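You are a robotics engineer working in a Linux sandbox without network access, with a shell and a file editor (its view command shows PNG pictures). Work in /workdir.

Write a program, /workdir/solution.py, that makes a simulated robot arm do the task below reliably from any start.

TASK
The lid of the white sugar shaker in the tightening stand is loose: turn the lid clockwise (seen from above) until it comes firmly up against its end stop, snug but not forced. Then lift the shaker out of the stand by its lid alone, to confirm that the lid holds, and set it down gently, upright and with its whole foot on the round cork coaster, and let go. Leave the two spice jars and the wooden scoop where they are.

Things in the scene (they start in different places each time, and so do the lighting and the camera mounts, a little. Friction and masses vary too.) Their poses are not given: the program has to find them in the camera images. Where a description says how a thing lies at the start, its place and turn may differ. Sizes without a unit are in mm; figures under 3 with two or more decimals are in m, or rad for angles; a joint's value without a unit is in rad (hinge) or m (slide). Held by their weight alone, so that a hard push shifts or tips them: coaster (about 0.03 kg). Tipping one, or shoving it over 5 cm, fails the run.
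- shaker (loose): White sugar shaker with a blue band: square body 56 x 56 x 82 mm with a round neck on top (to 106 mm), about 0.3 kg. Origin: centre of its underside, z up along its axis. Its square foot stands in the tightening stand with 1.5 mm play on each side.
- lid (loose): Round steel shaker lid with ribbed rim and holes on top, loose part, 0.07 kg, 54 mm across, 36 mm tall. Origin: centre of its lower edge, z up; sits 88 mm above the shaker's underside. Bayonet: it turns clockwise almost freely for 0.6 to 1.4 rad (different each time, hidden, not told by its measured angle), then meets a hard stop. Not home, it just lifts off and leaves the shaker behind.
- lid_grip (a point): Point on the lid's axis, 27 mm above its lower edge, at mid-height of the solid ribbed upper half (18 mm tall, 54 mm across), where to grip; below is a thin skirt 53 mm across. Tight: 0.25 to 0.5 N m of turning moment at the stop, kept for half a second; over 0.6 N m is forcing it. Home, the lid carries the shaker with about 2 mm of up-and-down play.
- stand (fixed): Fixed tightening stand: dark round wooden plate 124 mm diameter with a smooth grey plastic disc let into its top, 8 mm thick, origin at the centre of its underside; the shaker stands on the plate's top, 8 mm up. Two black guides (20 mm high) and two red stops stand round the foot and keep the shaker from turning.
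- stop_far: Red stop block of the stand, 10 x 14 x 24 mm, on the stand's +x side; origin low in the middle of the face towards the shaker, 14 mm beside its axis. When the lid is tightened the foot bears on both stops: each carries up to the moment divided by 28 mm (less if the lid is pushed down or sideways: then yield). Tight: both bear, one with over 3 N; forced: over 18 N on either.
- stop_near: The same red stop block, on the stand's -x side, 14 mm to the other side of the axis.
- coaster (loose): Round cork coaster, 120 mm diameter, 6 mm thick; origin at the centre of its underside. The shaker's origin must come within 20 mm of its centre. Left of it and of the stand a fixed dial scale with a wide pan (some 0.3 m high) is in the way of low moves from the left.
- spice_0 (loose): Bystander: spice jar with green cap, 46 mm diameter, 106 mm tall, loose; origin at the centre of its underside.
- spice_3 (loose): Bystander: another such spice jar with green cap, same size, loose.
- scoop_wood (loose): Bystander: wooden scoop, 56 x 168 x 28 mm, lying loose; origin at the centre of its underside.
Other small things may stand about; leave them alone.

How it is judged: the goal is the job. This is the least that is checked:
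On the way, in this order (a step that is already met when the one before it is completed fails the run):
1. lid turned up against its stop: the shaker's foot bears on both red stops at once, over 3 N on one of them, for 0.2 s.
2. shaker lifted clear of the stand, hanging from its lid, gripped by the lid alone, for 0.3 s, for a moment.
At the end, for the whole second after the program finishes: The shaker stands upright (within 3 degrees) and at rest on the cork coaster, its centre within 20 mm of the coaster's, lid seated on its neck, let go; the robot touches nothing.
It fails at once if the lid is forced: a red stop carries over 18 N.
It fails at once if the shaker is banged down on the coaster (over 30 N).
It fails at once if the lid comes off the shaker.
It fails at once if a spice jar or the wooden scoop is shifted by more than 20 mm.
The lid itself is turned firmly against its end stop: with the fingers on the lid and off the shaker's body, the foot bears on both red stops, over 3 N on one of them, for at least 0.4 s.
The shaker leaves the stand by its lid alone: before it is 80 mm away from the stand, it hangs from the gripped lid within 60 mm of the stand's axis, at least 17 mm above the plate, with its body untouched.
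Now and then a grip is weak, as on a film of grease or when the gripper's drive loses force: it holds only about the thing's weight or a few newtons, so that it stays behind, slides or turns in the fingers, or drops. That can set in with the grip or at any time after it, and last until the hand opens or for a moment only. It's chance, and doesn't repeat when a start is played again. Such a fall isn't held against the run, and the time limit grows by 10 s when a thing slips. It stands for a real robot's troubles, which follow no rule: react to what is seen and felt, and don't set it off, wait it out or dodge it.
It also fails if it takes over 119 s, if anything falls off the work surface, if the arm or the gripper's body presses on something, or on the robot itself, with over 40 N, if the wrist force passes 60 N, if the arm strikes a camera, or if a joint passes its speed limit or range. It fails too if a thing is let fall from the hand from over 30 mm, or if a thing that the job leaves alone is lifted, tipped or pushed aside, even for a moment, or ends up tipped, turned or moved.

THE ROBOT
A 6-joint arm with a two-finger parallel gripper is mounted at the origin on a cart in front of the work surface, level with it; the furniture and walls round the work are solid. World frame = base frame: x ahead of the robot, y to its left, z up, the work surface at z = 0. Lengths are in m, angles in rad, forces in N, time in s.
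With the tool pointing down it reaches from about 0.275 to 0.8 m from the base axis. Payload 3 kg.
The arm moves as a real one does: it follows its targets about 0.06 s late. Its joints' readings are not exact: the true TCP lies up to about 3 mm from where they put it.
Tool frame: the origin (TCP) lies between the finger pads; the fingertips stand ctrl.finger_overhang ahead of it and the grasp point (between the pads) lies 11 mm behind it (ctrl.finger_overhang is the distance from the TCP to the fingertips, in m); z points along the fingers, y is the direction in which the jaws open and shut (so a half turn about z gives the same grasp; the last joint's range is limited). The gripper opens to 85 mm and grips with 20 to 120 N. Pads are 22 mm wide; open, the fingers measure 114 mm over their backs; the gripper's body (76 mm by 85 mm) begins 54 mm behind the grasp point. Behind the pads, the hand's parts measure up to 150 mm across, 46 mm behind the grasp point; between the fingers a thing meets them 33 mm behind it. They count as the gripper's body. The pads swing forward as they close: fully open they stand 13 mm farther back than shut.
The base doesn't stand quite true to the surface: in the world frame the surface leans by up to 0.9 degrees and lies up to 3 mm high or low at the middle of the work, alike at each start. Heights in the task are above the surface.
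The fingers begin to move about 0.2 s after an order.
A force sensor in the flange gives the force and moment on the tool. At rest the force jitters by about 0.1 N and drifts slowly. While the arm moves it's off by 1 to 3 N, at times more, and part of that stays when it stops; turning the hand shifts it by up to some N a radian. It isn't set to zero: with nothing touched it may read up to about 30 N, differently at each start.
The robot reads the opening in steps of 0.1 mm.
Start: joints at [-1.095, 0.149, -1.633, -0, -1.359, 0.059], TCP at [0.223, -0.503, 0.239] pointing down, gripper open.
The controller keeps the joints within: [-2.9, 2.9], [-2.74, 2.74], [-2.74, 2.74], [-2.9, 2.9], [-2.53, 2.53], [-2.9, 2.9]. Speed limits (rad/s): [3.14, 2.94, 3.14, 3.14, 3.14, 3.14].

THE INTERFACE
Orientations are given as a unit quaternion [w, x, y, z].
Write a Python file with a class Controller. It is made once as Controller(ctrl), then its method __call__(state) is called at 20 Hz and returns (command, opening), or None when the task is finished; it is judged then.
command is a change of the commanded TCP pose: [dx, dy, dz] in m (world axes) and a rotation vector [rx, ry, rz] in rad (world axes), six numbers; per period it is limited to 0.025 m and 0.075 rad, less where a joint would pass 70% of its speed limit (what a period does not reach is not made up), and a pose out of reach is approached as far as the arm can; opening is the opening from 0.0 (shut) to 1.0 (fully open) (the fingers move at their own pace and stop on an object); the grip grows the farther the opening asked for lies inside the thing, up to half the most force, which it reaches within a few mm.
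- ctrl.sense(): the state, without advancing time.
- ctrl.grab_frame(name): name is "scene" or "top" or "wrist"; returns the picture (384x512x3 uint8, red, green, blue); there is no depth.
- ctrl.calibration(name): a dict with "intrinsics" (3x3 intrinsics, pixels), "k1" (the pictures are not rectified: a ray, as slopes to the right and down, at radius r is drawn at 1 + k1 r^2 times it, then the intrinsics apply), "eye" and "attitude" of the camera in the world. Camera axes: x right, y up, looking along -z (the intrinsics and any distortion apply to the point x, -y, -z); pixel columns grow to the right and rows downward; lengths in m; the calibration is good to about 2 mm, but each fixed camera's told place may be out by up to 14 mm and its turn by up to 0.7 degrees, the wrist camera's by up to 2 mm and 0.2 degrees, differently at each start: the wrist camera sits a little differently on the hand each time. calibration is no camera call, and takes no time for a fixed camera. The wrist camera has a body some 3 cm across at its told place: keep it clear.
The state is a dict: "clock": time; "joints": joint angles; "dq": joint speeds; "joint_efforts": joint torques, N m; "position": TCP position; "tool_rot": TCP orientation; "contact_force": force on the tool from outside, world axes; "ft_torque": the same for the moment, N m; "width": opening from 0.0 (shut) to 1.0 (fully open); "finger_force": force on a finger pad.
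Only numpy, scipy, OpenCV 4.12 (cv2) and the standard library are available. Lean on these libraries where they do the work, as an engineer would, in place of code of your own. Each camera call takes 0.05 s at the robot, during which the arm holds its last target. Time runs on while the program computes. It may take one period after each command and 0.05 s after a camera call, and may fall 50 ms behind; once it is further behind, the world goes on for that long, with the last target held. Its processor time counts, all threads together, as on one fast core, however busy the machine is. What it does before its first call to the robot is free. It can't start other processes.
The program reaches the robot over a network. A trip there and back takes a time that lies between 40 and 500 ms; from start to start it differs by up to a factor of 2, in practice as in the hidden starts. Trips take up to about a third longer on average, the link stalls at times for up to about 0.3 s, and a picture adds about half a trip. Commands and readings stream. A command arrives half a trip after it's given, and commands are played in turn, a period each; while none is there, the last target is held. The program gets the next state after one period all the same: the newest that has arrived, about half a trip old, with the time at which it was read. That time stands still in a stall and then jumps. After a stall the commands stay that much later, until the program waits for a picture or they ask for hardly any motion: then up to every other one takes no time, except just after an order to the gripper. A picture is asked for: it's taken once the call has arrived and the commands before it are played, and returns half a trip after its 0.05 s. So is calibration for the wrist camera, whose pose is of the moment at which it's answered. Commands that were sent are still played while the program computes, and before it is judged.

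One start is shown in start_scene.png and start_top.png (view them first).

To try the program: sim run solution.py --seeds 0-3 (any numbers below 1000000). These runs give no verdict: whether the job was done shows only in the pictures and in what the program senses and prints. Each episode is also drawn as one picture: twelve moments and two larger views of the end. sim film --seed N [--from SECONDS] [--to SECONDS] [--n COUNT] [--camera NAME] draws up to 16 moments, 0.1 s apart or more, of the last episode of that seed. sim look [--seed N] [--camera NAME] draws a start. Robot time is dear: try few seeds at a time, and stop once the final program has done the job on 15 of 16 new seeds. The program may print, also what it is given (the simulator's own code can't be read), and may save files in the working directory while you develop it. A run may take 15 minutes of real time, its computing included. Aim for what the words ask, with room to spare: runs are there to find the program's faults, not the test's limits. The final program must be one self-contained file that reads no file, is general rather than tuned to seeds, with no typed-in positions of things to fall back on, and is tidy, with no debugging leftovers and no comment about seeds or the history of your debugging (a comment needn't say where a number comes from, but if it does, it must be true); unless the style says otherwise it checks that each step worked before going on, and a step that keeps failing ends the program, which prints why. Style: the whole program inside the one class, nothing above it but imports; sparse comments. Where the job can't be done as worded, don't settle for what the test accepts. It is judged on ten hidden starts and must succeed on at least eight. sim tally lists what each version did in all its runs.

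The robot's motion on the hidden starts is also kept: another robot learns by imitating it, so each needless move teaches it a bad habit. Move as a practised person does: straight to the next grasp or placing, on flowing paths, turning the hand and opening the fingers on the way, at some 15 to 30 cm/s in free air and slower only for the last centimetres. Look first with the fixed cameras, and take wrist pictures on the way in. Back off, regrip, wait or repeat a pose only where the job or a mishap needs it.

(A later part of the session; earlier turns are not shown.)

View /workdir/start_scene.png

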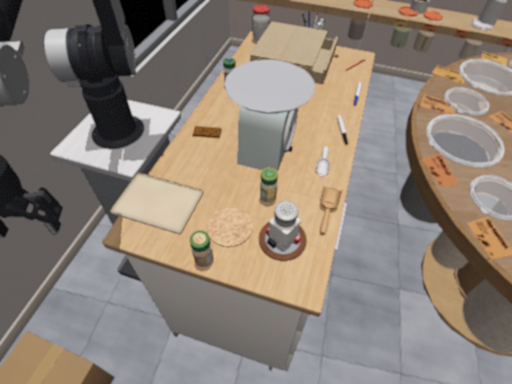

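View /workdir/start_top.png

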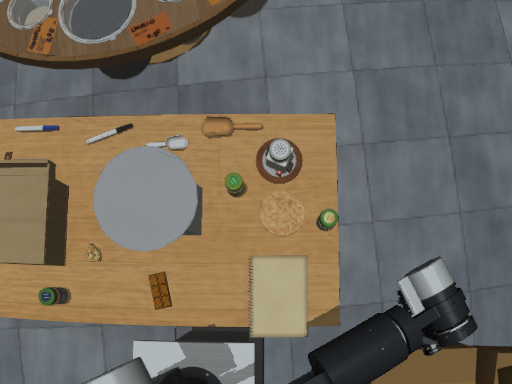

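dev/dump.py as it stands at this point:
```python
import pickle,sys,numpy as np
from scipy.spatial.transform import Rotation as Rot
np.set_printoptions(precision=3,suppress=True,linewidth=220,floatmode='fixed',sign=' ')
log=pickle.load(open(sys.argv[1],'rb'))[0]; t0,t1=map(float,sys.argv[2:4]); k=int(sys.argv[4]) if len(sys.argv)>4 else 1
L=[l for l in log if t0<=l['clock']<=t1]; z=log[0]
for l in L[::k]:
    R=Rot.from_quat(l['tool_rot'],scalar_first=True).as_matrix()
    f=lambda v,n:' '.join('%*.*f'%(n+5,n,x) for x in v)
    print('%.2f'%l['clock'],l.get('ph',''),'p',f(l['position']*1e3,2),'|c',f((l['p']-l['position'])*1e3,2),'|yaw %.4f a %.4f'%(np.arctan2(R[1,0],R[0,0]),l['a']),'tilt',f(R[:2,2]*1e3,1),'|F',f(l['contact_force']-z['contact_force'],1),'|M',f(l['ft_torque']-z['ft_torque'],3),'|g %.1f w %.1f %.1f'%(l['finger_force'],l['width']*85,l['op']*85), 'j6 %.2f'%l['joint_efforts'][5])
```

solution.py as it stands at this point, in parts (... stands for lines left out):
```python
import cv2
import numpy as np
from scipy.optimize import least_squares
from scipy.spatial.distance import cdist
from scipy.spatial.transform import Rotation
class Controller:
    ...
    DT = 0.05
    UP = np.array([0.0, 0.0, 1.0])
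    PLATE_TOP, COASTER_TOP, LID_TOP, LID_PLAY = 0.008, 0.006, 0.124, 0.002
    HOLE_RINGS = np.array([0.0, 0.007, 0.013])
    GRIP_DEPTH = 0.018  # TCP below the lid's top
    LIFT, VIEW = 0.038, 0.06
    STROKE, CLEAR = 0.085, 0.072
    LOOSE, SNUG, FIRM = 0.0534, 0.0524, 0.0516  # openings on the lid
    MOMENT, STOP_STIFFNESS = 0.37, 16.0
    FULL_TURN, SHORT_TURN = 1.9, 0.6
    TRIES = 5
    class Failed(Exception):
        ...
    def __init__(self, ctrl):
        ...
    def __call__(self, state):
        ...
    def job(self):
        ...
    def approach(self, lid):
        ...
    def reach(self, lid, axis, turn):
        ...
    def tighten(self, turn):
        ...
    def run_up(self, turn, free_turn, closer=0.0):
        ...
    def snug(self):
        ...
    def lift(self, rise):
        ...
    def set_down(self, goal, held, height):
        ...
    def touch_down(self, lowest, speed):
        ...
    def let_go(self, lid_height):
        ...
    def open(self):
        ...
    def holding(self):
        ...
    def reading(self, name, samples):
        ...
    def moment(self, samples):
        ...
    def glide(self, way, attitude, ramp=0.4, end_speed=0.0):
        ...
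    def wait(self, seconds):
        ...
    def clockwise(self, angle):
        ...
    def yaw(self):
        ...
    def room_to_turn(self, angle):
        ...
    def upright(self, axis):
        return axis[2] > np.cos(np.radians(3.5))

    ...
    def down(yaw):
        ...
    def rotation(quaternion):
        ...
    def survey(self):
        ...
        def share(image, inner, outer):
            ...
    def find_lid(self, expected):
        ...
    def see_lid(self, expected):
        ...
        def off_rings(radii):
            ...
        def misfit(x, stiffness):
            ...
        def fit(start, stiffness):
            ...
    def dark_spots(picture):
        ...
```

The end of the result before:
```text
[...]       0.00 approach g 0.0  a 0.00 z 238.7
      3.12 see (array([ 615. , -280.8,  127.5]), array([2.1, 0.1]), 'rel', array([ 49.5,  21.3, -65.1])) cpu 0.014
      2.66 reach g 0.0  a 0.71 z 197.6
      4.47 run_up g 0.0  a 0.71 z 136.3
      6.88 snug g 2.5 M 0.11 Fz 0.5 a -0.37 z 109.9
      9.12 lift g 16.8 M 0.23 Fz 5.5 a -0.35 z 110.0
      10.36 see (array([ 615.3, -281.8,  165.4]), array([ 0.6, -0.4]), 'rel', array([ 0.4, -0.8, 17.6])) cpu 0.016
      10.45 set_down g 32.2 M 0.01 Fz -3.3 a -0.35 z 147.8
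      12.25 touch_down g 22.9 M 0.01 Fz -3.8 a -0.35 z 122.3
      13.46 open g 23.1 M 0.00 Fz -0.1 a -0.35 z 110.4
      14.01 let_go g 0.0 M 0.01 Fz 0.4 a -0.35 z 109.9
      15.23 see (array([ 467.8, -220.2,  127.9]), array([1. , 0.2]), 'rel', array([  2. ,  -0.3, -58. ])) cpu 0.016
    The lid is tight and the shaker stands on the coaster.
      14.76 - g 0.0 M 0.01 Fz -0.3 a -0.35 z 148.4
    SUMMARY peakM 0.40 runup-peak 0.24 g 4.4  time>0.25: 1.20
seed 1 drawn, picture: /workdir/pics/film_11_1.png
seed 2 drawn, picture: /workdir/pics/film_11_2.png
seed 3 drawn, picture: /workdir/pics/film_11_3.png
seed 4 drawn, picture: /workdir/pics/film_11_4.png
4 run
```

```bash
cd /workdir; python3 dev/plot.py dev/runs/1799215253441327906.pkl 3.5; mv dev/plot.png dev/a.png; python3 dev/plot.py dev/runs/1799215253427050506.pkl 3.5; mv dev/plot.png dev/b.png; python3 dev/dump.py dev/runs/1799215253494814165.pkl 5.9 9.4 | cut -c1-230 | sed "s/\['//;s/'\]//"
```

View /workdir/dev/a.png

View /workdir/dev/b.png

```text
5.91 run_up p  431.94 -204.45  112.76 |c   -0.36   -0.34   -0.39 |yaw -1.1254 a -0.1412 tilt    0.8   -0.3 |F    0.1   -0.2    0.5 |M   -0.002    0.004   -0.009 |g 0.0 w 53.4 53.4 j6 0.92
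5.97 run_up p  431.94 -204.44  112.76 |c   -0.37   -0.35   -0.38 |yaw -1.1487 a -0.1612 tilt    0.8   -0.2 |F   -0.3    0.3    0.3 |M    0.019   -0.003    0.001 |g 0.1 w 53.4 53.4 j6 0.92
6.03 run_up p  431.96 -204.43  112.77 |c   -0.39   -0.36   -0.40 |yaw -1.1720 a -0.1812 tilt    0.9   -0.2 |F    0.5    0.4    0.5 |M    0.064   -0.039    0.009 |g 0.2 w 53.4 53.4 j6 0.92
6.08 run_up p  431.94 -204.44  112.76 |c   -0.37   -0.35   -0.39 |yaw -1.1921 a -0.2012 tilt    0.8   -0.3 |F   -0.2    0.2    0.8 |M    0.061   -0.040    0.019 |g 0.2 w 53.4 53.4 j6 0.94
6.12 run_up p  431.94 -204.43  112.75 |c   -0.36   -0.35   -0.38 |yaw -1.2088 a -0.2212 tilt    0.8   -0.2 |F   -0.0    0.0    0.3 |M    0.061   -0.030    0.020 |g 0.2 w 53.4 53.4 j6 0.94
6.16 run_up p  431.94 -204.43  112.75 |c   -0.36   -0.36   -0.38 |yaw -1.2254 a -0.2412 tilt    0.8   -0.2 |F    0.4    0.3    0.4 |M    0.056   -0.032    0.027 |g 0.2 w 53.4 53.4 j6 0.93
6.22 run_up p  431.95 -204.44  112.77 |c   -0.38   -0.35   -0.40 |yaw -1.2521 a -0.2612 tilt    0.8   -0.3 |F    0.5    0.0    0.4 |M    0.057   -0.048    0.018 |g 0.2 w 53.4 53.4 j6 0.93
6.28 run_up p  431.96 -204.44  112.77 |c   -0.39   -0.35   -0.40 |yaw -1.2721 a -0.2812 tilt    0.9   -0.3 |F    0.7   -0.8    0.1 |M    0.118   -0.094    0.049 |g 0.4 w 53.4 53.4 j6 0.95
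6.32 run_up p  431.95 -204.43  112.75 |c   -0.37   -0.36   -0.38 |yaw -1.2887 a -0.3012 tilt    0.8   -0.2 |F    0.8   -0.1    0.3 |M    0.120   -0.087    0.052 |g 0.7 w 53.4 53.4 j6 0.95
6.38 run_up p  431.96 -204.43  112.76 |c   -0.38   -0.36   -0.39 |yaw -1.3120 a -0.3212 tilt    0.8   -0.2 |F    0.3    0.9    0.2 |M    0.128   -0.114    0.084 |g 1.5 w 53.4 53.4 j6 1.01
6.42 snug p  431.97 -204.42  112.78 |c   -0.40   -0.36   -0.40 |yaw -1.3318 a -0.3212 tilt    0.9   -0.3 |F    0.6    0.4    0.5 |M    0.152   -0.124    0.121 |g 2.2 w 53.4 52.4 j6 1.03
6.45 snug p  431.97 -204.42  112.77 |c   -0.39   -0.36   -0.40 |yaw -1.3418 a -0.3212 tilt    0.9   -0.2 |F    0.3    0.6    1.1 |M    0.165   -0.136    0.125 |g 2.5 w 53.4 52.4 j6 1.06
6.49 snug p  431.97 -204.43  112.78 |c   -0.40   -0.36   -0.40 |yaw -1.3584 a -0.3212 tilt    0.9   -0.3 |F    0.5    0.4    0.8 |M    0.179   -0.155    0.159 |g 3.0 w 53.4 52.4 j6 1.09
6.58 snug p  431.96 -204.42  112.76 |c   -0.39   -0.36   -0.39 |yaw -1.3917 a -0.3212 tilt    0.9   -0.2 |F    1.1    0.6    0.2 |M    0.198   -0.170    0.185 |g 3.8 w 53.4 52.4 j6 1.12
6.60 snug p  431.96 -204.43  112.76 |c   -0.39   -0.35   -0.39 |yaw -1.4016 a -0.3212 tilt    0.9   -0.3 |F    0.1    0.2    0.6 |M    0.195   -0.200    0.198 |g 4.0 w 53.4 52.4 j6 1.13
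6.65 snug p  431.98 -204.42  112.77 |c   -0.40   -0.36   -0.40 |yaw -1.4216 a -0.3212 tilt    0.9   -0.3 |F    0.7    0.7    0.4 |M    0.200   -0.197    0.203 |g 4.2 w 53.4 52.4 j6 1.13
6.72 snug p  431.96 -204.43  112.77 |c   -0.39   -0.35   -0.40 |yaw -1.4516 a -0.3212 tilt    0.9   -0.3 |F    1.4    1.6    0.4 |M    0.173   -0.217    0.211 |g 4.1 w 53.4 52.4 j6 1.12
6.78 snug p  431.97 -204.43  112.77 |c   -0.39   -0.36   -0.40 |yaw -1.4685 a -0.3212 tilt    0.9   -0.2 |F    1.4    0.8    0.5 |M    0.167   -0.220    0.198 |g 3.8 w 53.4 52.4 j6 0.86
6.82 snug p  431.97 -204.42  112.77 |c   -0.40   -0.36   -0.40 |yaw -1.4729 a -0.3212 tilt    0.9   -0.2 |F    1.7    0.8    0.9 |M    0.164   -0.218    0.193 |g 3.7 w 53.4 52.4 j6 0.93
6.86 snug p  431.98 -204.42  112.78 |c   -0.41   -0.36   -0.41 |yaw -1.4743 a -0.3212 tilt    0.9   -0.3 |F    1.3    0.6    0.9 |M    0.155   -0.218    0.185 |g 3.7 w 53.4 52.4 j6 0.93
6.92 snug p  431.98 -204.42  112.78 |c   -0.41   -0.36   -0.41 |yaw -1.4748 a -0.3212 tilt    0.9   -0.3 |F    1.5    0.8    0.9 |M    0.162   -0.215    0.193 |g 3.7 w 53.4 52.4 j6 0.96
6.98 snug p  432.01 -204.43  112.82 |c   -0.44   -0.35   -0.45 |yaw -1.4747 a -0.3252 tilt    1.0   -0.3 |F    1.3    1.5    6.8 |M    0.284   -0.177    0.235 |g 17.8 w 52.8 52.4 j6 1.00
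7.03 snug p  432.02 -204.43  112.84 |c   -0.45   -0.36   -0.47 |yaw -1.4747 a -0.3292 tilt    1.0   -0.3 |F    1.3    1.8    6.7 |M    0.285   -0.177    0.240 |g 17.9 w 52.8 52.4 j6 1.00
7.08 snug p  432.01 -204.44  112.82 |c   -0.43   -0.35   -0.44 |yaw -1.4747 a -0.3295 tilt    1.0   -0.3 |F    1.4    1.6    6.8 |M    0.282   -0.183    0.226 |g 17.9 w 52.8 52.4 j6 1.02
7.12 snug p  432.01 -204.43  112.82 |c   -0.44   -0.36   -0.45 |yaw -1.4747 a -0.3297 tilt    1.0   -0.3 |F    1.2    1.5    6.8 |M    0.297   -0.170    0.236 |g 17.9 w 52.8 52.4 j6 1.01
7.17 snug p  432.01 -204.44  112.82 |c   -0.44   -0.35   -0.45 |yaw -1.4748 a -0.3297 tilt    1.0   -0.3 |F    1.3    1.8    6.7 |M    0.279   -0.170    0.237 |g 17.9 w 52.8 52.4 j6 1.02
7.22 snug p  432.01 -204.44  112.82 |c   -0.44   -0.35   -0.45 |yaw -1.4747 a -0.3297 tilt    1.0   -0.3 |F    1.0    1.5    6.7 |M    0.293   -0.176    0.234 |g 17.9 w 52.8 52.4 j6 0.99
7.28 snug p  432.00 -204.44  112.81 |c   -0.42   -0.35   -0.44 |yaw -1.4748 a -0.3297 tilt    0.9   -0.3 |F    1.2    1.4    7.2 |M    0.269   -0.177    0.232 |g 17.9 w 52.8 52.4 j6 1.00
7.33 snug p  432.01 -204.43  112.82 |c   -0.44   -0.35   -0.45 |yaw -1.4752 a -0.3297 tilt    1.0   -0.3 |F    1.1    1.6    6.8 |M    0.288   -0.182    0.244 |g 17.9 w 52.8 52.4 j6 1.12
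7.38 snug p  432.02 -204.43  112.82 |c   -0.44   -0.36   -0.45 |yaw -1.4782 a -0.3309 tilt    1.0   -0.3 |F    1.3    2.0    6.7 |M    0.284   -0.231    0.289 |g 17.9 w 52.8 52.4 j6 1.11
7.42 snug p  432.03 -204.42  112.83 |c   -0.46   -0.36   -0.46 |yaw -1.4812 a -0.3309 tilt    1.0   -0.3 |F    1.5    1.8    6.6 |M    0.302   -0.267    0.341 |g 17.9 w 52.8 52.4 j6 1.12
7.47 snug p  432.03 -204.43  112.84 |c   -0.45   -0.36   -0.47 |yaw -1.4823 a -0.3309 tilt    1.0   -0.3 |F    1.3    1.8    6.7 |M    0.306   -0.283    0.350 |g 17.9 w 52.8 52.4 j6 1.15
7.53 snug p  432.03 -204.44  112.83 |c   -0.45   -0.35   -0.46 |yaw -1.4827 a -0.3309 tilt    1.0   -0.3 |F    1.8    2.0    6.8 |M    0.297   -0.299    0.364 |g 17.9 w 52.8 52.4 j6 1.13
7.57 snug p  432.04 -204.44  112.84 |c   -0.47   -0.35   -0.47 |yaw -1.4828 a -0.3309 tilt    1.0   -0.3 |F    1.4    2.0    6.7 |M    0.288   -0.294    0.365 |g 17.9 w 52.8 52.4 j6 1.14
7.62 snug p  432.02 -204.44  112.83 |c   -0.45   -0.35   -0.45 |yaw -1.4828 a -0.3309 tilt    1.0   -0.3 |F    1.6    1.7    6.5 |M    0.285   -0.298    0.374 |g 17.9 w 52.8 52.4 j6 1.17
7.67 snug p  432.02 -204.43  112.83 |c   -0.45   -0.35   -0.46 |yaw -1.4828 a -0.3309 tilt    1.0   -0.3 |F    1.5    2.0    6.7 |M    0.302   -0.286    0.367 |g 17.9 w 52.8 52.4 j6 1.16
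7.71 snug p  432.03 -204.43  112.82 |c   -0.45   -0.35   -0.45 |yaw -1.4828 a -0.3309 tilt    1.0   -0.3 |F    1.3    2.0    6.5 |M    0.290   -0.292    0.365 |g 17.9 w 52.8 52.4 j6 1.16
7.77 snug p  432.03 -204.43  112.83 |c   -0.46   -0.35   -0.46 |yaw -1.4837 a -0.3309 tilt    1.0   -0.3 |F    1.5    2.0    6.5 |M    0.299   -0.302    0.377 |g 17.9 w 52.8 52.4 j6 1.16
7.83 snug p  432.04 -204.44  112.84 |c   -0.47   -0.35   -0.47 |yaw -1.4840 a -0.3309 tilt    1.1   -0.3 |F    1.4    2.2    6.4 |M    0.296   -0.320    0.374 |g 17.9 w 52.8 52.4 j6 1.18
7.88 snug p  432.03 -204.44  112.83 |c   -0.46   -0.34   -0.46 |yaw -1.4840 a -0.3309 tilt    1.0   -0.3 |F    1.4    1.8    6.5 |M    0.304   -0.312    0.391 |g 17.9 w 52.8 52.4 j6 1.17
7.93 snug p  432.03 -204.43  112.83 |c   -0.46   -0.35   -0.46 |yaw -1.4840 a -0.3284 tilt    1.0   -0.3 |F    1.4    1.8    6.7 |M    0.284   -0.311    0.388 |g 17.9 w 52.8 52.4 j6 1.17
7.97 snug p  432.04 -204.44  112.84 |c   -0.47   -0.35   -0.46 |yaw -1.4840 a -0.3259 tilt    1.0   -0.3 |F    1.5    1.9    6.7 |M    0.303   -0.308    0.378 |g 17.9 w 52.8 52.4 j6 1.17
7.99 snug p  432.04 -204.44  112.84 |c   -0.46   -0.35   -0.47 |yaw -1.4840 a -0.3234 tilt    1.0   -0.3 |F    1.4    2.0    6.4 |M    0.308   -0.313    0.385 |g 17.9 w 52.8 52.4 j6 1.15
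8.07 snug p  432.03 -204.44  112.83 |c   -0.45   -0.35   -0.46 |yaw -1.4840 a -0.3209 tilt    1.0   -0.3 |F    1.4    2.0    6.8 |M    0.294   -0.298    0.381 |g 17.9 w 52.8 52.4 j6 1.18
8.12 snug p  432.04 -204.42  112.84 |c   -0.46   -0.37   -0.46 |yaw -1.4840 a -0.3184 tilt    1.0   -0.3 |F    1.8    2.1    6.7 |M    0.299   -0.312    0.390 |g 17.9 w 52.8 52.4 j6 1.18
8.18 snug p  432.03 -204.43  112.84 |c   -0.46   -0.35   -0.46 |yaw -1.4840 a -0.3159 tilt    1.0   -0.3 |F    1.5    1.8    6.5 |M    0.295   -0.305    0.383 |g 17.9 w 52.8 52.4 j6 1.16
8.21 snug p  432.04 -204.43  112.85 |c   -0.47   -0.35   -0.48 |yaw -1.4840 a -0.3134 tilt    1.0   -0.3 |F    1.5    2.0    6.4 |M    0.297   -0.304    0.377 |g 17.9 w 52.8 52.4 j6 1.17
8.27 snug p  432.04 -204.44  112.84 |c   -0.47   -0.35   -0.47 |yaw -1.4840 a -0.3109 tilt    1.0   -0.3 |F    1.4    2.2    6.6 |M    0.291   -0.310    0.390 |g 17.9 w 52.8 52.4 j6 1.00
8.32 snug p  432.03 -204.43  112.82 |c   -0.45   -0.35   -0.45 |yaw -1.4840 a -0.3084 tilt    1.0   -0.3 |F    1.6    2.1    6.6 |M    0.301   -0.308    0.377 |g 17.9 w 52.8 52.4 j6 0.10
8.38 snug p  432.03 -204.43  112.83 |c   -0.45   -0.35   -0.45 |yaw -1.4831 a -0.3059 tilt    1.0   -0.3 |F    1.3    1.8    6.9 |M    0.291   -0.282    0.351 |g 17.9 w 52.8 52.4 j6 -0.47
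8.41 snug p  432.02 -204.42  112.83 |c   -0.45   -0.37   -0.45 |yaw -1.4818 a -0.3034 tilt    1.0   -0.3 |F    1.7    1.8    6.9 |M    0.282   -0.238    0.322 |g 17.9 w 52.8 52.4 j6 -0.49
8.44 snug p  432.01 -204.42  112.82 |c   -0.44   -0.37   -0.45 |yaw -1.4803 a -0.3009 tilt    1.0   -0.3 |F    1.7    1.5    6.5 |M    0.300   -0.191    0.292 |g 17.9 w 52.8 52.4 j6 -0.52
8.53 lift p  432.01 -204.43  112.82 |c   -0.43   -0.35   -0.33 |yaw -1.4763 a -0.3009 tilt    1.0   -0.3 |F    1.2    1.6    6.4 |M    0.315   -0.131    0.219 |g 18.0 w 52.8 51.6 j6 -0.58
8.54 lift p  432.00 -204.43  112.83 |c   -0.43   -0.36    0.23 |yaw -1.4755 a -0.3009 tilt    1.0   -0.3 |F    0.9    1.7    6.5 |M    0.293   -0.112    0.209 |g 18.0 w 52.8 51.6 j6 -0.60
8.63 lift p  431.98 -204.43  112.81 |c   -0.41   -0.35    1.60 |yaw -1.4712 a -0.3009 tilt    0.9   -0.3 |F    0.3    1.1    6.4 |M    0.290   -0.059    0.166 |g 18.0 w 52.8 51.6 j6 -0.66
8.68 lift p  431.99 -204.43  112.81 |c   -0.42   -0.35    3.97 |yaw -1.4692 a -0.3009 tilt    0.9   -0.3 |F    0.5    1.7    6.4 |M    0.290   -0.041    0.118 |g 18.0 w 52.8 51.6 j6 -0.69
8.73 lift p  431.99 -204.42  112.80 |c   -0.41   -0.36    7.38 |yaw -1.4664 a -0.3009 tilt    0.9   -0.2 |F    0.4    1.3    5.5 |M    0.284   -0.026    0.070 |g 18.0 w 52.8 51.6 j6 -0.73
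8.74 lift p  431.99 -204.44  112.82 |c   -0.42   -0.35   11.56 |yaw -1.4660 a -0.3009 tilt    0.9   -0.3 |F    0.5    1.4    5.7 |M    0.292   -0.026    0.066 |g 18.0 w 52.8 51.6 j6 -0.74
8.83 lift p  431.99 -204.42  112.81 |c   -0.41   -0.37   16.19 |yaw -1.4615 a -0.3009 tilt    0.9   -0.3 |F    0.2    0.9    6.3 |M    0.284    0.015    0.040 |g 18.0 w 52.8 51.6 j6 -0.77
8.88 lift p  431.98 -204.44  112.81 |c   -0.40   -0.35   20.94 |yaw -1.4599 a -0.3009 tilt    0.9   -0.3 |F    0.5    1.3    5.7 |M    0.277    0.027    0.028 |g 18.0 w 52.8 51.6 j6 -0.75
8.90 lift p  431.97 -204.43  112.81 |c   -0.40   -0.36   25.57 |yaw -1.4595 a -0.3009 tilt    0.9   -0.3 |F    0.5    1.4    5.6 |M    0.278    0.030    0.032 |g 18.0 w 52.8 51.6 j6 -0.77
8.97 lift p  431.98 -204.42  112.82 |c   -0.41   -0.36   29.75 |yaw -1.4591 a -0.3009 tilt    0.9   -0.3 |F    0.5    1.1    5.9 |M    0.271    0.025    0.022 |g 18.0 w 52.8 51.6 j6 -0.76
9.03 lift p  431.97 -204.43  112.80 |c   -0.40   -0.36   33.16 |yaw -1.4591 a -0.3009 tilt    0.9   -0.2 |F    0.2    1.3    5.7 |M    0.278    0.032    0.012 |g 18.0 w 52.8 51.6 j6 -0.77
9.06 lift p  431.89 -204.38  112.89 |c   -0.32   -0.40   35.45 |yaw -1.4590 a -0.3009 tilt    0.6   -0.1 |F    2.6    1.4   10.1 |M    0.272   -0.314    0.028 |g 31.7 w 52.3 51.6 j6 -0.74
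9.12 lift p  430.40 -203.81  113.40 |c    1.18   -0.97   36.29 |yaw -1.4590 a -0.3009 tilt   -3.6    1.5 |F    1.8   -0.4   -0.4 |M    0.017   -0.327    0.030 |g 33.0 w 52.2 51.6 j6 -0.83
9.18 lift p  428.30 -203.02  116.05 |c    3.27   -1.77   34.20 |yaw -1.4578 a -0.3009 tilt   -9.4    3.8 |F    1.2   -1.1   -6.5 |M   -0.167   -0.384    0.106 |g 33.0 w 52.2 51.6 j6 -0.67
9.21 lift p  427.78 -202.80  118.99 |c    3.79   -1.99   31.39 |yaw -1.4574 a -0.3009 tilt  -10.9    4.4 |F    1.5   -0.9   -6.3 |M   -0.113   -0.358    0.098 |g 33.1 w 52.2 51.6 j6 -0.69
9.28 lift p  428.41 -203.05  127.07 |c    3.16   -1.74   23.30 |yaw -1.4569 a -0.3009 tilt   -9.5    3.8 |F    0.7   -1.2   -4.4 |M   -0.070   -0.156    0.019 |g 33.2 w 52.2 51.6 j6 -0.75
```

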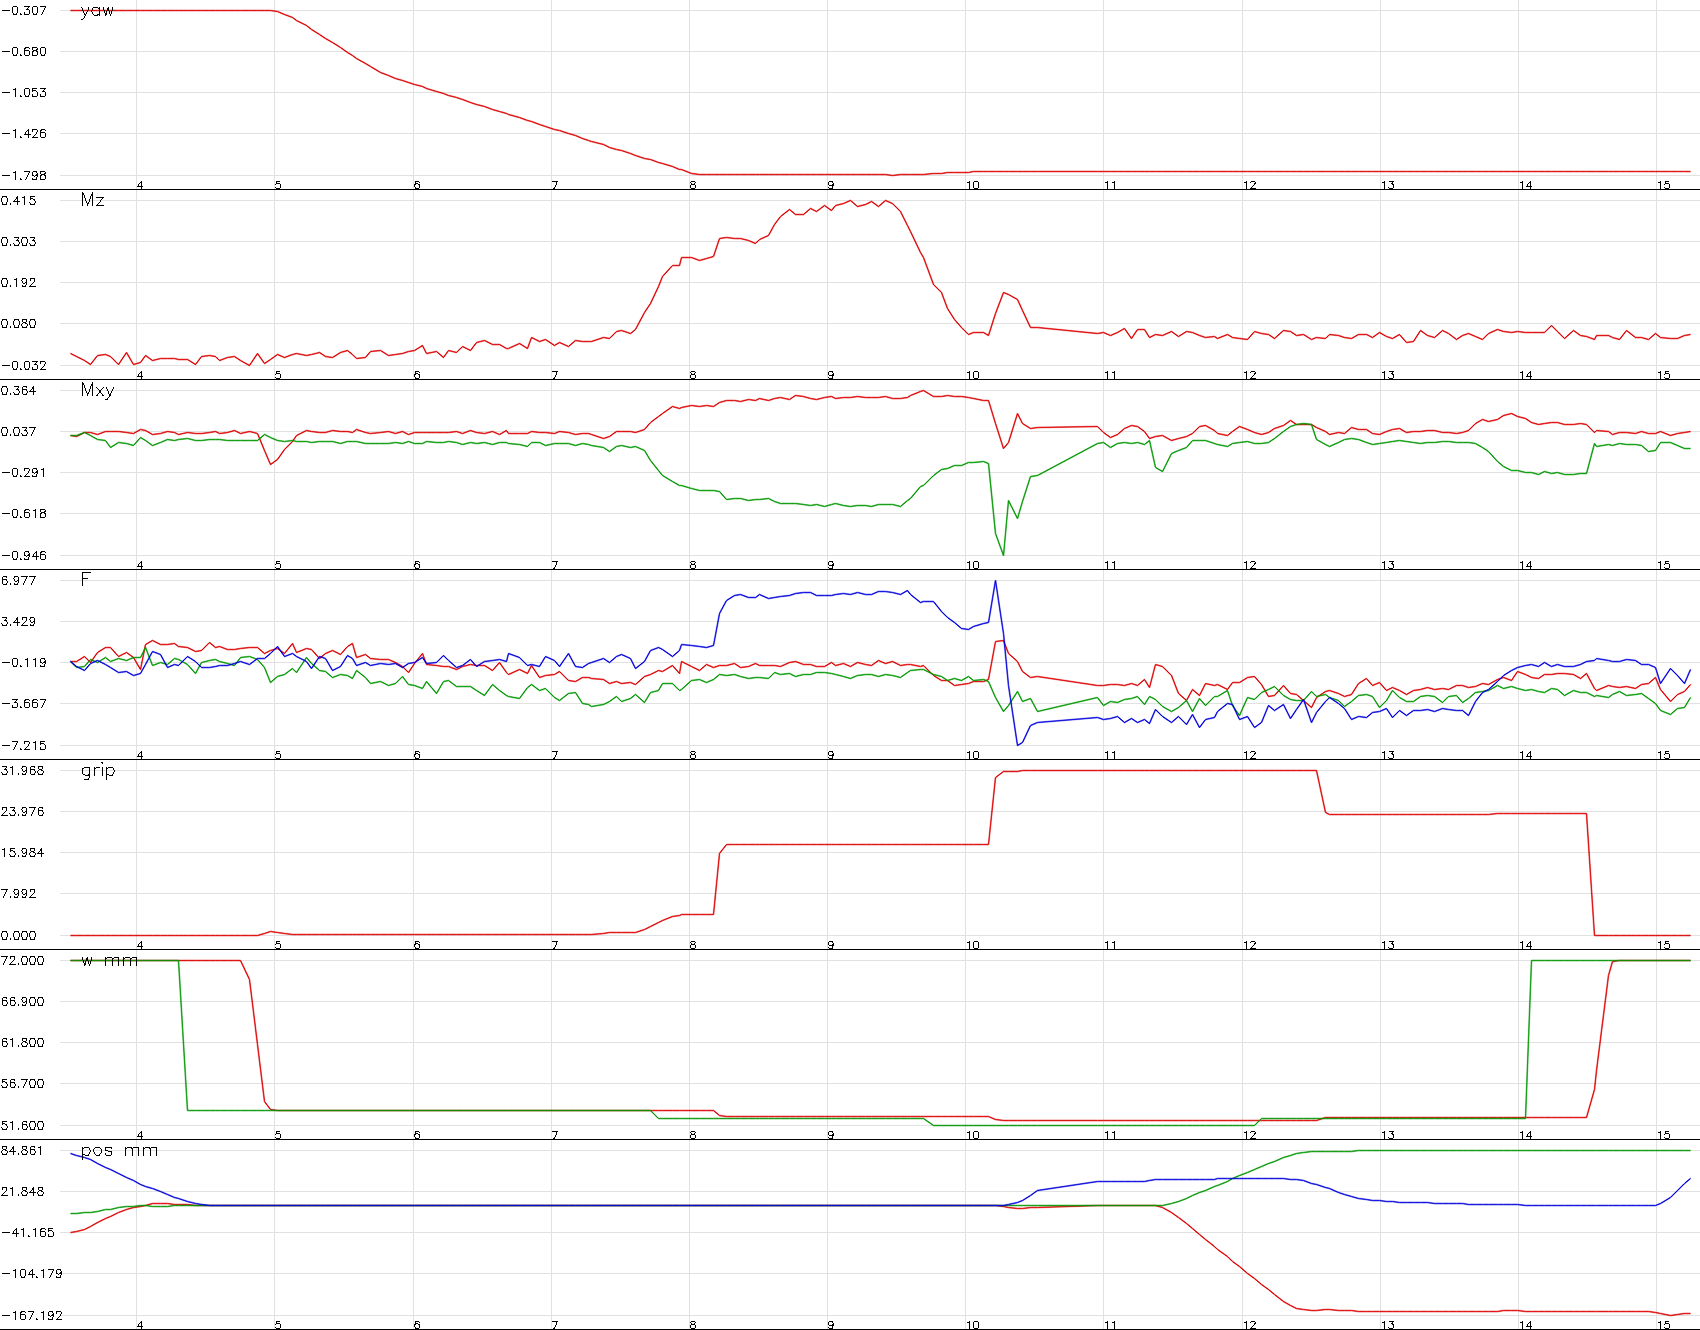

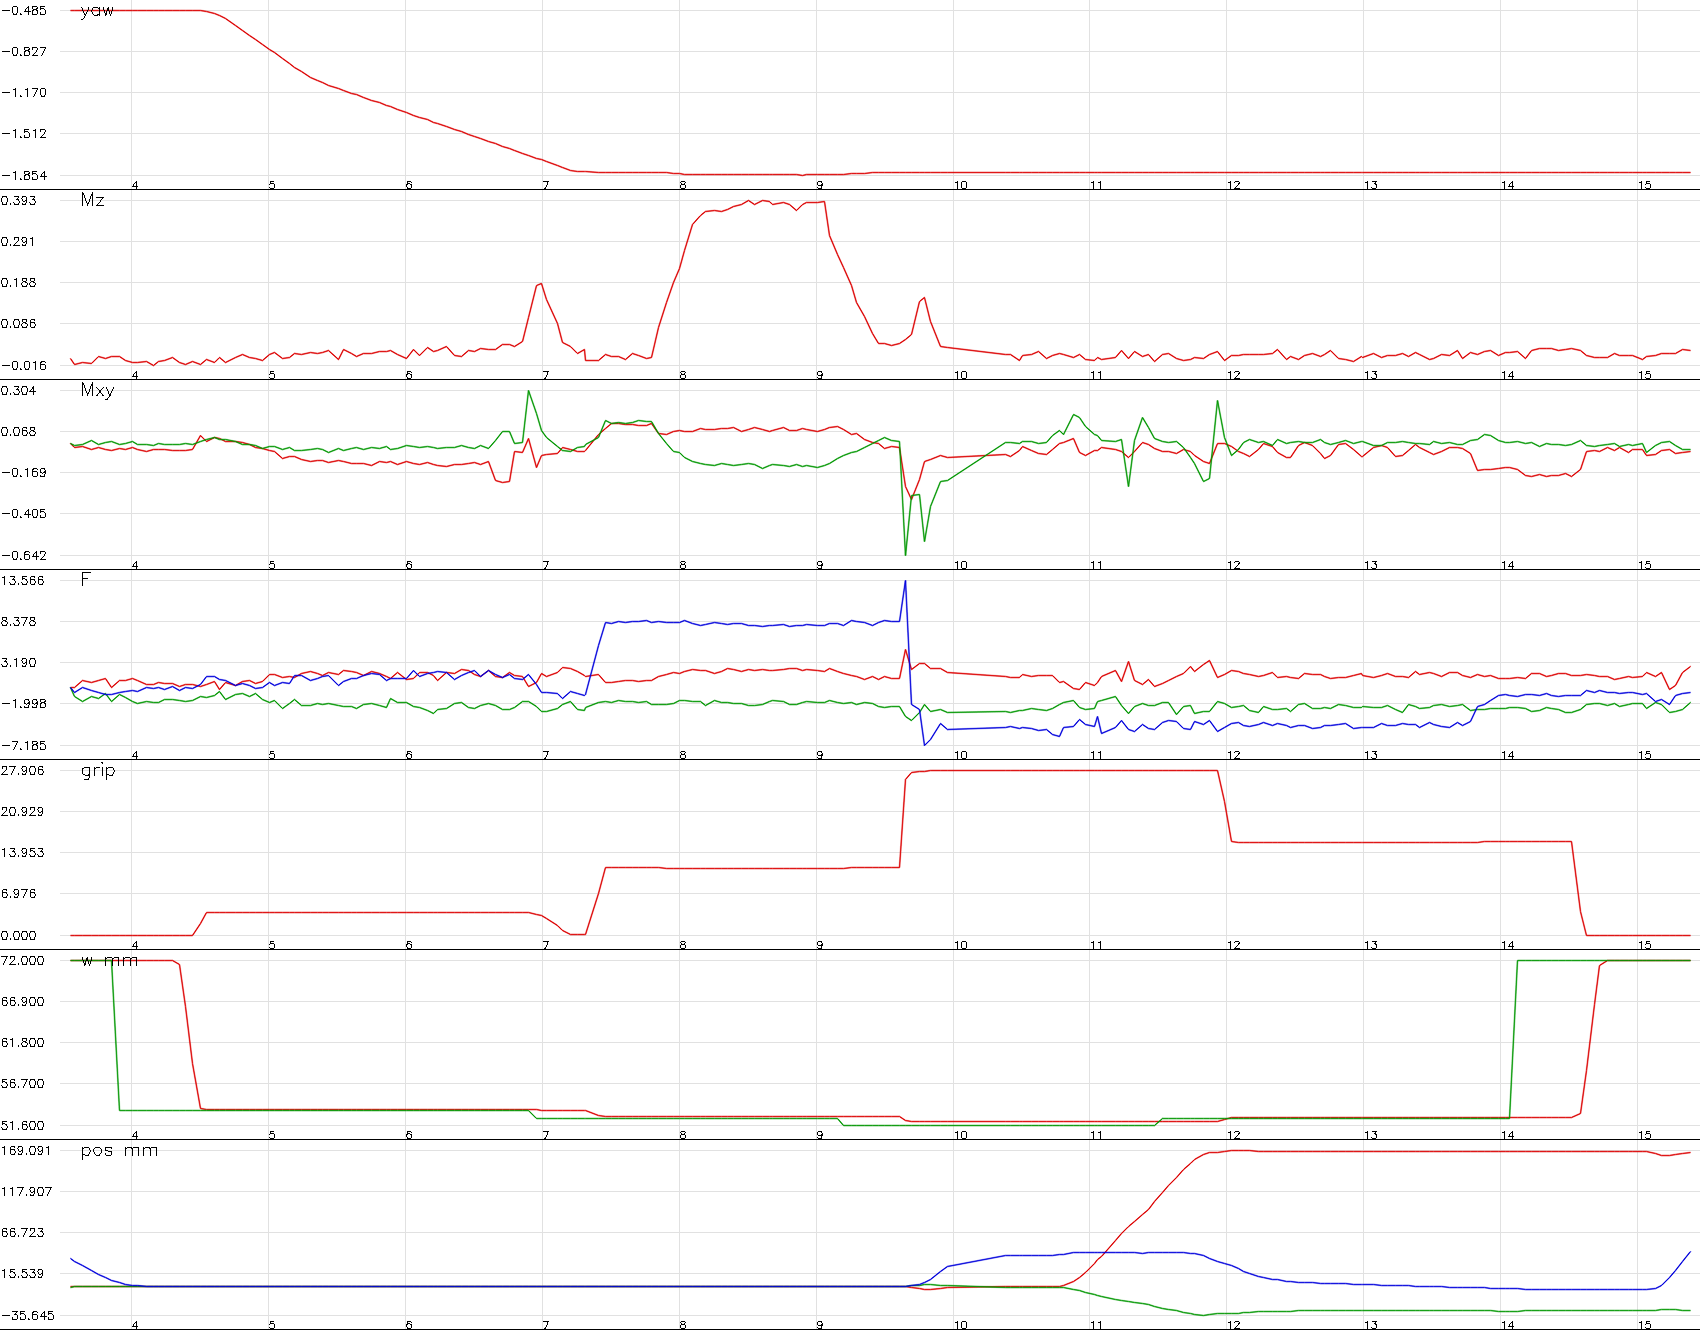

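```bash
cd /workdir; sed -i 's/np.radians(3.5)/np.radians(5)/' solution.py; python3 dev/mk.py; sim run dev/logged.py --seeds 20-27 | grep -v -E "approach|reach|  - g|drawn"
```

```text
seed 20: ran (17.34 s, 0.07 s of it while the program computed)
  peaks (forces smoothed over 0.04 s; joint_speed as a share of its limit): {'wrist_N': 5.82, 'joint_speed': 0.25}
  printed:
    1799215341669289662.pkl (array([ 0.432, -0.212]), array([ 0.606, -0.3  ]))
      2.92 see (array([ 434.3, -193.9,  132.5]), array([1.7, 0.4]), 'rel', array([ 25.6,  50.5, -60.2])) cpu 0.014
      4.26 run_up g 0.0  a 0.70 z 123.0
      6.65 snug g 3.3 M 0.12 Fz 0.2 a -0.38 z 114.8
      8.87 lift g 15.9 M 0.21 Fz 5.2 a -0.37 z 114.8
      10.05 see (array([ 434.5, -196. ,  170.8]), array([ 0.4, -0.7]), 'rel', array([ 0.3, -1.8, 17.7])) cpu 0.017
      10.17 set_down g 30.4 M -0.07 Fz -3.3 a -0.37 z 153.1
      12.10 touch_down g 21.2 M -0.06 Fz -3.3 a -0.37 z 126.6
      14.12 open g 21.4 M -0.07 Fz -1.1 a -0.37 z 111.3
      14.67 let_go g 0.0 M -0.07 Fz -0.4 a -0.37 z 110.8
      15.88 see (array([ 610.6, -280.4,  128.2]), array([0.8, 0.1]), 'rel', array([  2.7,  -0.1, -64.2])) cpu 0.015
    The lid is tight and the shaker stands on the coaster.
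      15.46 - g 0.0 M -0.07 Fz 0.6 a -0.37 z 159.6
    SUMMARY peakM 0.38 runup-peak 0.16 g 4.3  time>0.25: 1.10
seed 21: ran (23.13 s, 0.12 s of it while the program computed)
  peaks (forces smoothed over 0.04 s; joint_speed as a share of its limit): {'wrist_N': 10.89, 'joint_speed': 0.25}
  printed:
    1799215342007764294.pkl (array([ 0.486, -0.204]), array([ 0.644, -0.188]))
      2.79 see (array([ 475.2, -212.3,  131.6]), array([ 1.3, -0. ]), 'rel', array([ 15.9,  21.3, -61.1])) cpu 0.019
      3.98 run_up g 0.0  a 0.76 z 120.9
      5.40 snug g 0.1 M 0.09 Fz 0.5 a 0.07 z 114.0
    The lid turns in the fingers: gripping it again.
      10.42 open g 11.0 M 0.12 Fz 8.3 a -0.13 z 114.1
      10.99 tighten g 0.0 M 0.11 Fz -0.3 a -0.13 z 114.0
      11.40 run_up g 0.0 M 0.10 Fz 0.4 a -0.13 z 114.0
      13.14 snug g 3.4 M 0.13 Fz 1.8 a -0.69 z 114.1
      14.80 lift g 18.4 M 0.20 Fz 5.0 a -0.66 z 114.0
      15.94 see (array([ 476.1, -210.6,  169. ]), array([1.3, 0.1]), 'rel', array([ 0.9,  1.7, 16.7])) cpu 0.019
      16.04 set_down g 32.2 M -0.03 Fz -3.8 a -0.66 z 152.3
      17.77 touch_down g 23.7 M -0.04 Fz -3.7 a -0.66 z 125.7
      19.98 open g 23.9 M -0.02 Fz -1.0 a -0.66 z 110.3
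      20.49 let_go g 0.0 M -0.03 Fz -0.4 a -0.66 z 109.9
      21.68 see (array([ 633. , -196.4,  126.6]), array([ 0.4, -0.3]), 'rel', array([  0.6,   1.5, -64.9])) cpu 0.023
    The lid is tight and the shaker stands on the coaster.
      21.28 - g 0.0 M -0.01 Fz 0.3 a -0.66 z 166.8
    SUMMARY peakM 0.39 runup-peak -0.02 g 0.1  time>0.25: 1.50
seed 22: ran (18.16 s, 0.07 s of it while the program computed)
  peaks (forces smoothed over 0.04 s; joint_speed as a share of its limit): {'wrist_N': 11.76, 'joint_speed': 0.25}
  printed:
    1799215342048853433.pkl (array([ 0.436, -0.22 ]), array([ 0.606, -0.176]))
      2.78 see (array([ 437.3, -212.5,  131. ]), array([ 1., -0.]), 'rel', array([ 24.9,  39.6, -62.5])) cpu 0.019
      4.08 run_up g 0.0  a 0.69 z 122.1
      7.05 snug g 3.4 M 0.09 Fz 2.9 a -0.62 z 113.4
      9.50 lift g 12.7 M 0.21 Fz 8.2 a -0.61 z 113.5
      10.70 see (array([ 437.3, -213. ,  168.3]), array([ 0.9, -0. ]), 'rel', array([ 0.1, -0.2, 16.8])) cpu 0.019
      10.80 set_down g 28.5 M 0.05 Fz -4.1 a -0.61 z 151.4
      12.65 touch_down g 17.0 M 0.02 Fz -4.0 a -0.61 z 125.4
      14.95 open g 17.2 M 0.01 Fz -0.7 a -0.61 z 109.3
      15.50 let_go g 0.0 M 0.03 Fz -0.4 a -0.61 z 108.6
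      16.74 see (array([ 607.3, -168.9,  125.9]), array([ 1.2, -0.2]), 'rel', array([  0.2,  -0.1, -64.9])) cpu 0.019
    The lid is tight and the shaker stands on the coaster.
      16.27 - g 0.0 M 0.03 Fz -0.1 a -0.61 z 154.6
    SUMMARY peakM 0.37 runup-peak 0.12 g 3.5  time>0.25: 1.15
seed 23: ran (19.06 s, 0.07 s of it while the program computed)
  peaks (forces smoothed over 0.04 s; joint_speed as a share of its limit): {'wrist_N': 9.81, 'joint_speed': 0.25}
  printed:
    1799215341908469473.pkl (array([ 0.486, -0.2  ]), array([ 0.646, -0.208]))
      3.06 see (array([ 484.4, -187.8,  132.2]), array([1. , 0.1]), 'rel', array([ 25. ,  42.2, -60.4])) cpu 0.014
      4.38 run_up g 0.0  a 0.76 z 124.6
      7.63 snug g 3.7 M 0.10 Fz -0.2 a -0.66 z 114.6
      10.43 lift g 10.3 M 0.21 Fz 5.4 a -0.67 z 114.7
      11.64 see (array([ 484.9, -186.9,  169.7]), array([1.2, 0.1]), 'rel', array([ 0.4,  0.8, 17. ])) cpu 0.015
      11.78 set_down g 26.8 M -0.21 Fz -4.7 a -0.67 z 152.7
      13.53 touch_down g 13.9 M -0.21 Fz -5.0 a -0.67 z 137.7
      15.78 open g 14.1 M -0.21 Fz -0.7 a -0.67 z 111.8
      16.32 let_go g 0.0 M -0.22 Fz 2.3 a -0.67 z 110.2
      17.61 see (array([ 644.5, -195.7,  127.6]), array([1.3, 0.3]), 'rel', array([  0.5,   1.2, -64.5])) cpu 0.015
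    The lid is tight and the shaker stands on the coaster.
      17.13 - g 0.0 M -0.21 Fz -0.1 a -0.67 z 154.3
    SUMMARY peakM 0.35 runup-peak 0.11 g 4.0  time>0.25: 1.70
seed 24: ran (16.89 s, 0.07 s of it while the program computed)
  peaks (forces smoothed over 0.04 s; joint_speed as a share of its limit): {'wrist_N': 10.78, 'joint_speed': 0.25}
  printed:
    1799215361803920993.pkl (array([ 0.604, -0.208]), array([ 0.424, -0.184]))
      2.98 see (array([ 617.7, -220.5,  128. ]), array([1.2, 0.1]), 'rel', array([ 44.9,  12. , -64.6])) cpu 0.026
      4.28 run_up g 0.0  a 0.82 z 114.6
      7.87 snug g 3.0 M 0.12 Fz 1.1 a -0.74 z 110.7
      9.82 lift g 18.5 M 0.21 Fz 9.3 a -0.72 z 110.2
      10.92 see (array([ 618.7, -223.7,  165.6]), array([ 1., -0.]), 'rel', array([ 1. , -3.1, 17.2])) cpu 0.016
      11.01 set_down g 32.6 M -0.04 Fz -3.7 a -0.72 z 148.4
      12.91 touch_down g 24.2 M -0.04 Fz -3.9 a -0.72 z 119.8
      13.95 open g 24.3 M -0.03 Fz 0.3 a -0.72 z 112.0
      14.40 let_go g 0.0 M -0.04 Fz 0.5 a -0.72 z 111.5
      15.51 see (array([ 438.3, -196.3,  129.2]), array([ 1.8, -1.2]), 'rel', array([  2.4,  -2.8, -57.6])) cpu 0.025
    The lid is tight and the shaker stands on the coaster.
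      15.15 - g 0.0 M -0.05 Fz 0.6 a -0.72 z 166.1
    SUMMARY peakM 0.40 runup-peak 0.23 g 4.7  time>0.25: 1.40
seed 25: ran (17.19 s, 0.06 s of it while the program computed)
  peaks (forces smoothed over 0.04 s; joint_speed as a share of its limit): {'wrist_N': 11.07, 'joint_speed': 0.25}
  printed:
    1799215366178838392.pkl (array([ 0.418, -0.234]), array([ 0.574, -0.278]))
      2.65 see (array([ 427.9, -224.8,  132.3]), array([0.3, 0.3]), 'rel', array([ 32.8,  41.7, -62.5])) cpu 0.016
      3.95 run_up g 0.0  a 0.64 z 122.8
      6.82 snug g 2.9 M 0.12 Fz 0.7 a -0.62 z 114.7
      8.87 lift g 17.3 M 0.23 Fz 8.3 a -0.60 z 114.8
      10.04 see (array([ 429.2, -227.2,  170.2]), array([ 0.5, -1. ]), 'rel', array([ 1.1, -2.7, 17.6])) cpu 0.015
      10.13 set_down g 31.8 M -0.02 Fz -4.3 a -0.60 z 152.7
      11.95 touch_down g 23.1 M -0.00 Fz -4.3 a -0.60 z 125.5
      13.99 open g 23.3 M -0.02 Fz -0.6 a -0.60 z 111.0
      14.55 let_go g 0.0 M -0.02 Fz -0.1 a -0.60 z 110.5
      15.78 see (array([ 584.4, -268.1,  127.9]), array([1. , 0.3]), 'rel', array([  1.9,  -1.4, -64.2])) cpu 0.018
    The lid is tight and the shaker stands on the coaster.
      15.33 - g 0.0 M -0.01 Fz -0.0 a -0.60 z 160.9
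    SUMMARY peakM 0.37 runup-peak 0.23 g 4.7  time>0.25: 1.10
seed 26: ran (16.18 s, 0.07 s of it while the program computed)
  peaks (forces smoothed over 0.04 s; joint_speed as a share of its limit): {'wrist_N': 11.92, 'joint_speed': 0.25}
  printed:
    1799215368405256415.pkl (array([ 0.624, -0.226]), array([ 0.442, -0.208]))
      3.14 see (array([ 639.8, -227.7,  129. ]), array([0.8, 0.2]), 'rel', array([ 48.8,  20.9, -63.7])) cpu 0.015
      4.44 run_up g 0.0  a 0.81 z 118.9
      6.92 snug g 3.2 M 0.09 Fz 1.3 a -0.32 z 111.5
      9.08 lift g 16.7 M 0.22 Fz 8.4 a -0.30 z 111.7
      10.22 see (array([ 641. , -230.5,  167.3]), array([ 1.1, -1. ]), 'rel', array([ 1.1, -3.3, 18.2])) cpu 0.015
      10.32 set_down g 31.3 M -0.05 Fz -3.9 a -0.30 z 149.1
      12.24 touch_down g 22.4 M -0.07 Fz -4.0 a -0.30 z 120.8
      13.14 open g 22.6 M -0.03 Fz -0.2 a -0.30 z 112.6
      13.63 let_go g 0.0 M -0.05 Fz -0.1 a -0.30 z 112.3
      14.78 see (array([ 458. , -208.1,  129.8]), array([-0.2,  0.6]), 'rel', array([  2.3,  -1.3, -57.8])) cpu 0.015
    The lid is tight and the shaker stands on the coaster.
      14.39 - g 0.0 M -0.05 Fz 0.0 a -0.30 z 162.3
    SUMMARY peakM 0.37 runup-peak 0.21 g 4.4  time>0.25: 1.15
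seed 27: ran (17.4 s, 0.06 s of it while the program computed)
  peaks (forces smoothed over 0.04 s; joint_speed as a share of its limit): {'wrist_N': 13.31, 'joint_speed': 0.25}
  printed:
    1799215371230536976.pkl (array([ 0.48 , -0.238]), array([ 0.654, -0.224]))
      2.80 see (array([ 471.3, -229.1,  130.2]), array([1.2, 0.2]), 'rel', array([ 19.4,  37.3, -62.5])) cpu 0.015
      4.08 run_up g 0.0  a 0.69 z 120.9
      6.42 snug g 2.8 M 0.09 Fz 1.3 a -0.37 z 112.7
      8.73 lift g 12.0 M 0.21 Fz 8.3 a -0.37 z 112.7
      9.93 see (array([ 470.7, -228.3,  167.5]), array([1.3, 0.3]), 'rel', array([-0.7,  0.6, 16.9])) cpu 0.019
      10.02 set_down g 28.2 M -0.02 Fz -3.5 a -0.37 z 150.6
      11.88 touch_down g 16.3 M -0.01 Fz -3.0 a -0.37 z 125.5
      14.16 open g 16.4 M -0.01 Fz -0.5 a -0.37 z 109.1
      14.68 let_go g 0.0 M -0.01 Fz 1.5 a -0.37 z 108.0
      15.98 see (array([ 644.9, -215.8,  125.6]), array([1.2, 0.6]), 'rel', array([ -1. ,   0.7, -64.7])) cpu 0.022
    The lid is tight and the shaker stands on the coaster.
      15.48 - g 0.0 M -0.02 Fz 0.6 a -0.37 z 152.8
    SUMMARY peakM 0.36 runup-peak 0.10 g 3.1  time>0.25: 1.10
8 run
```

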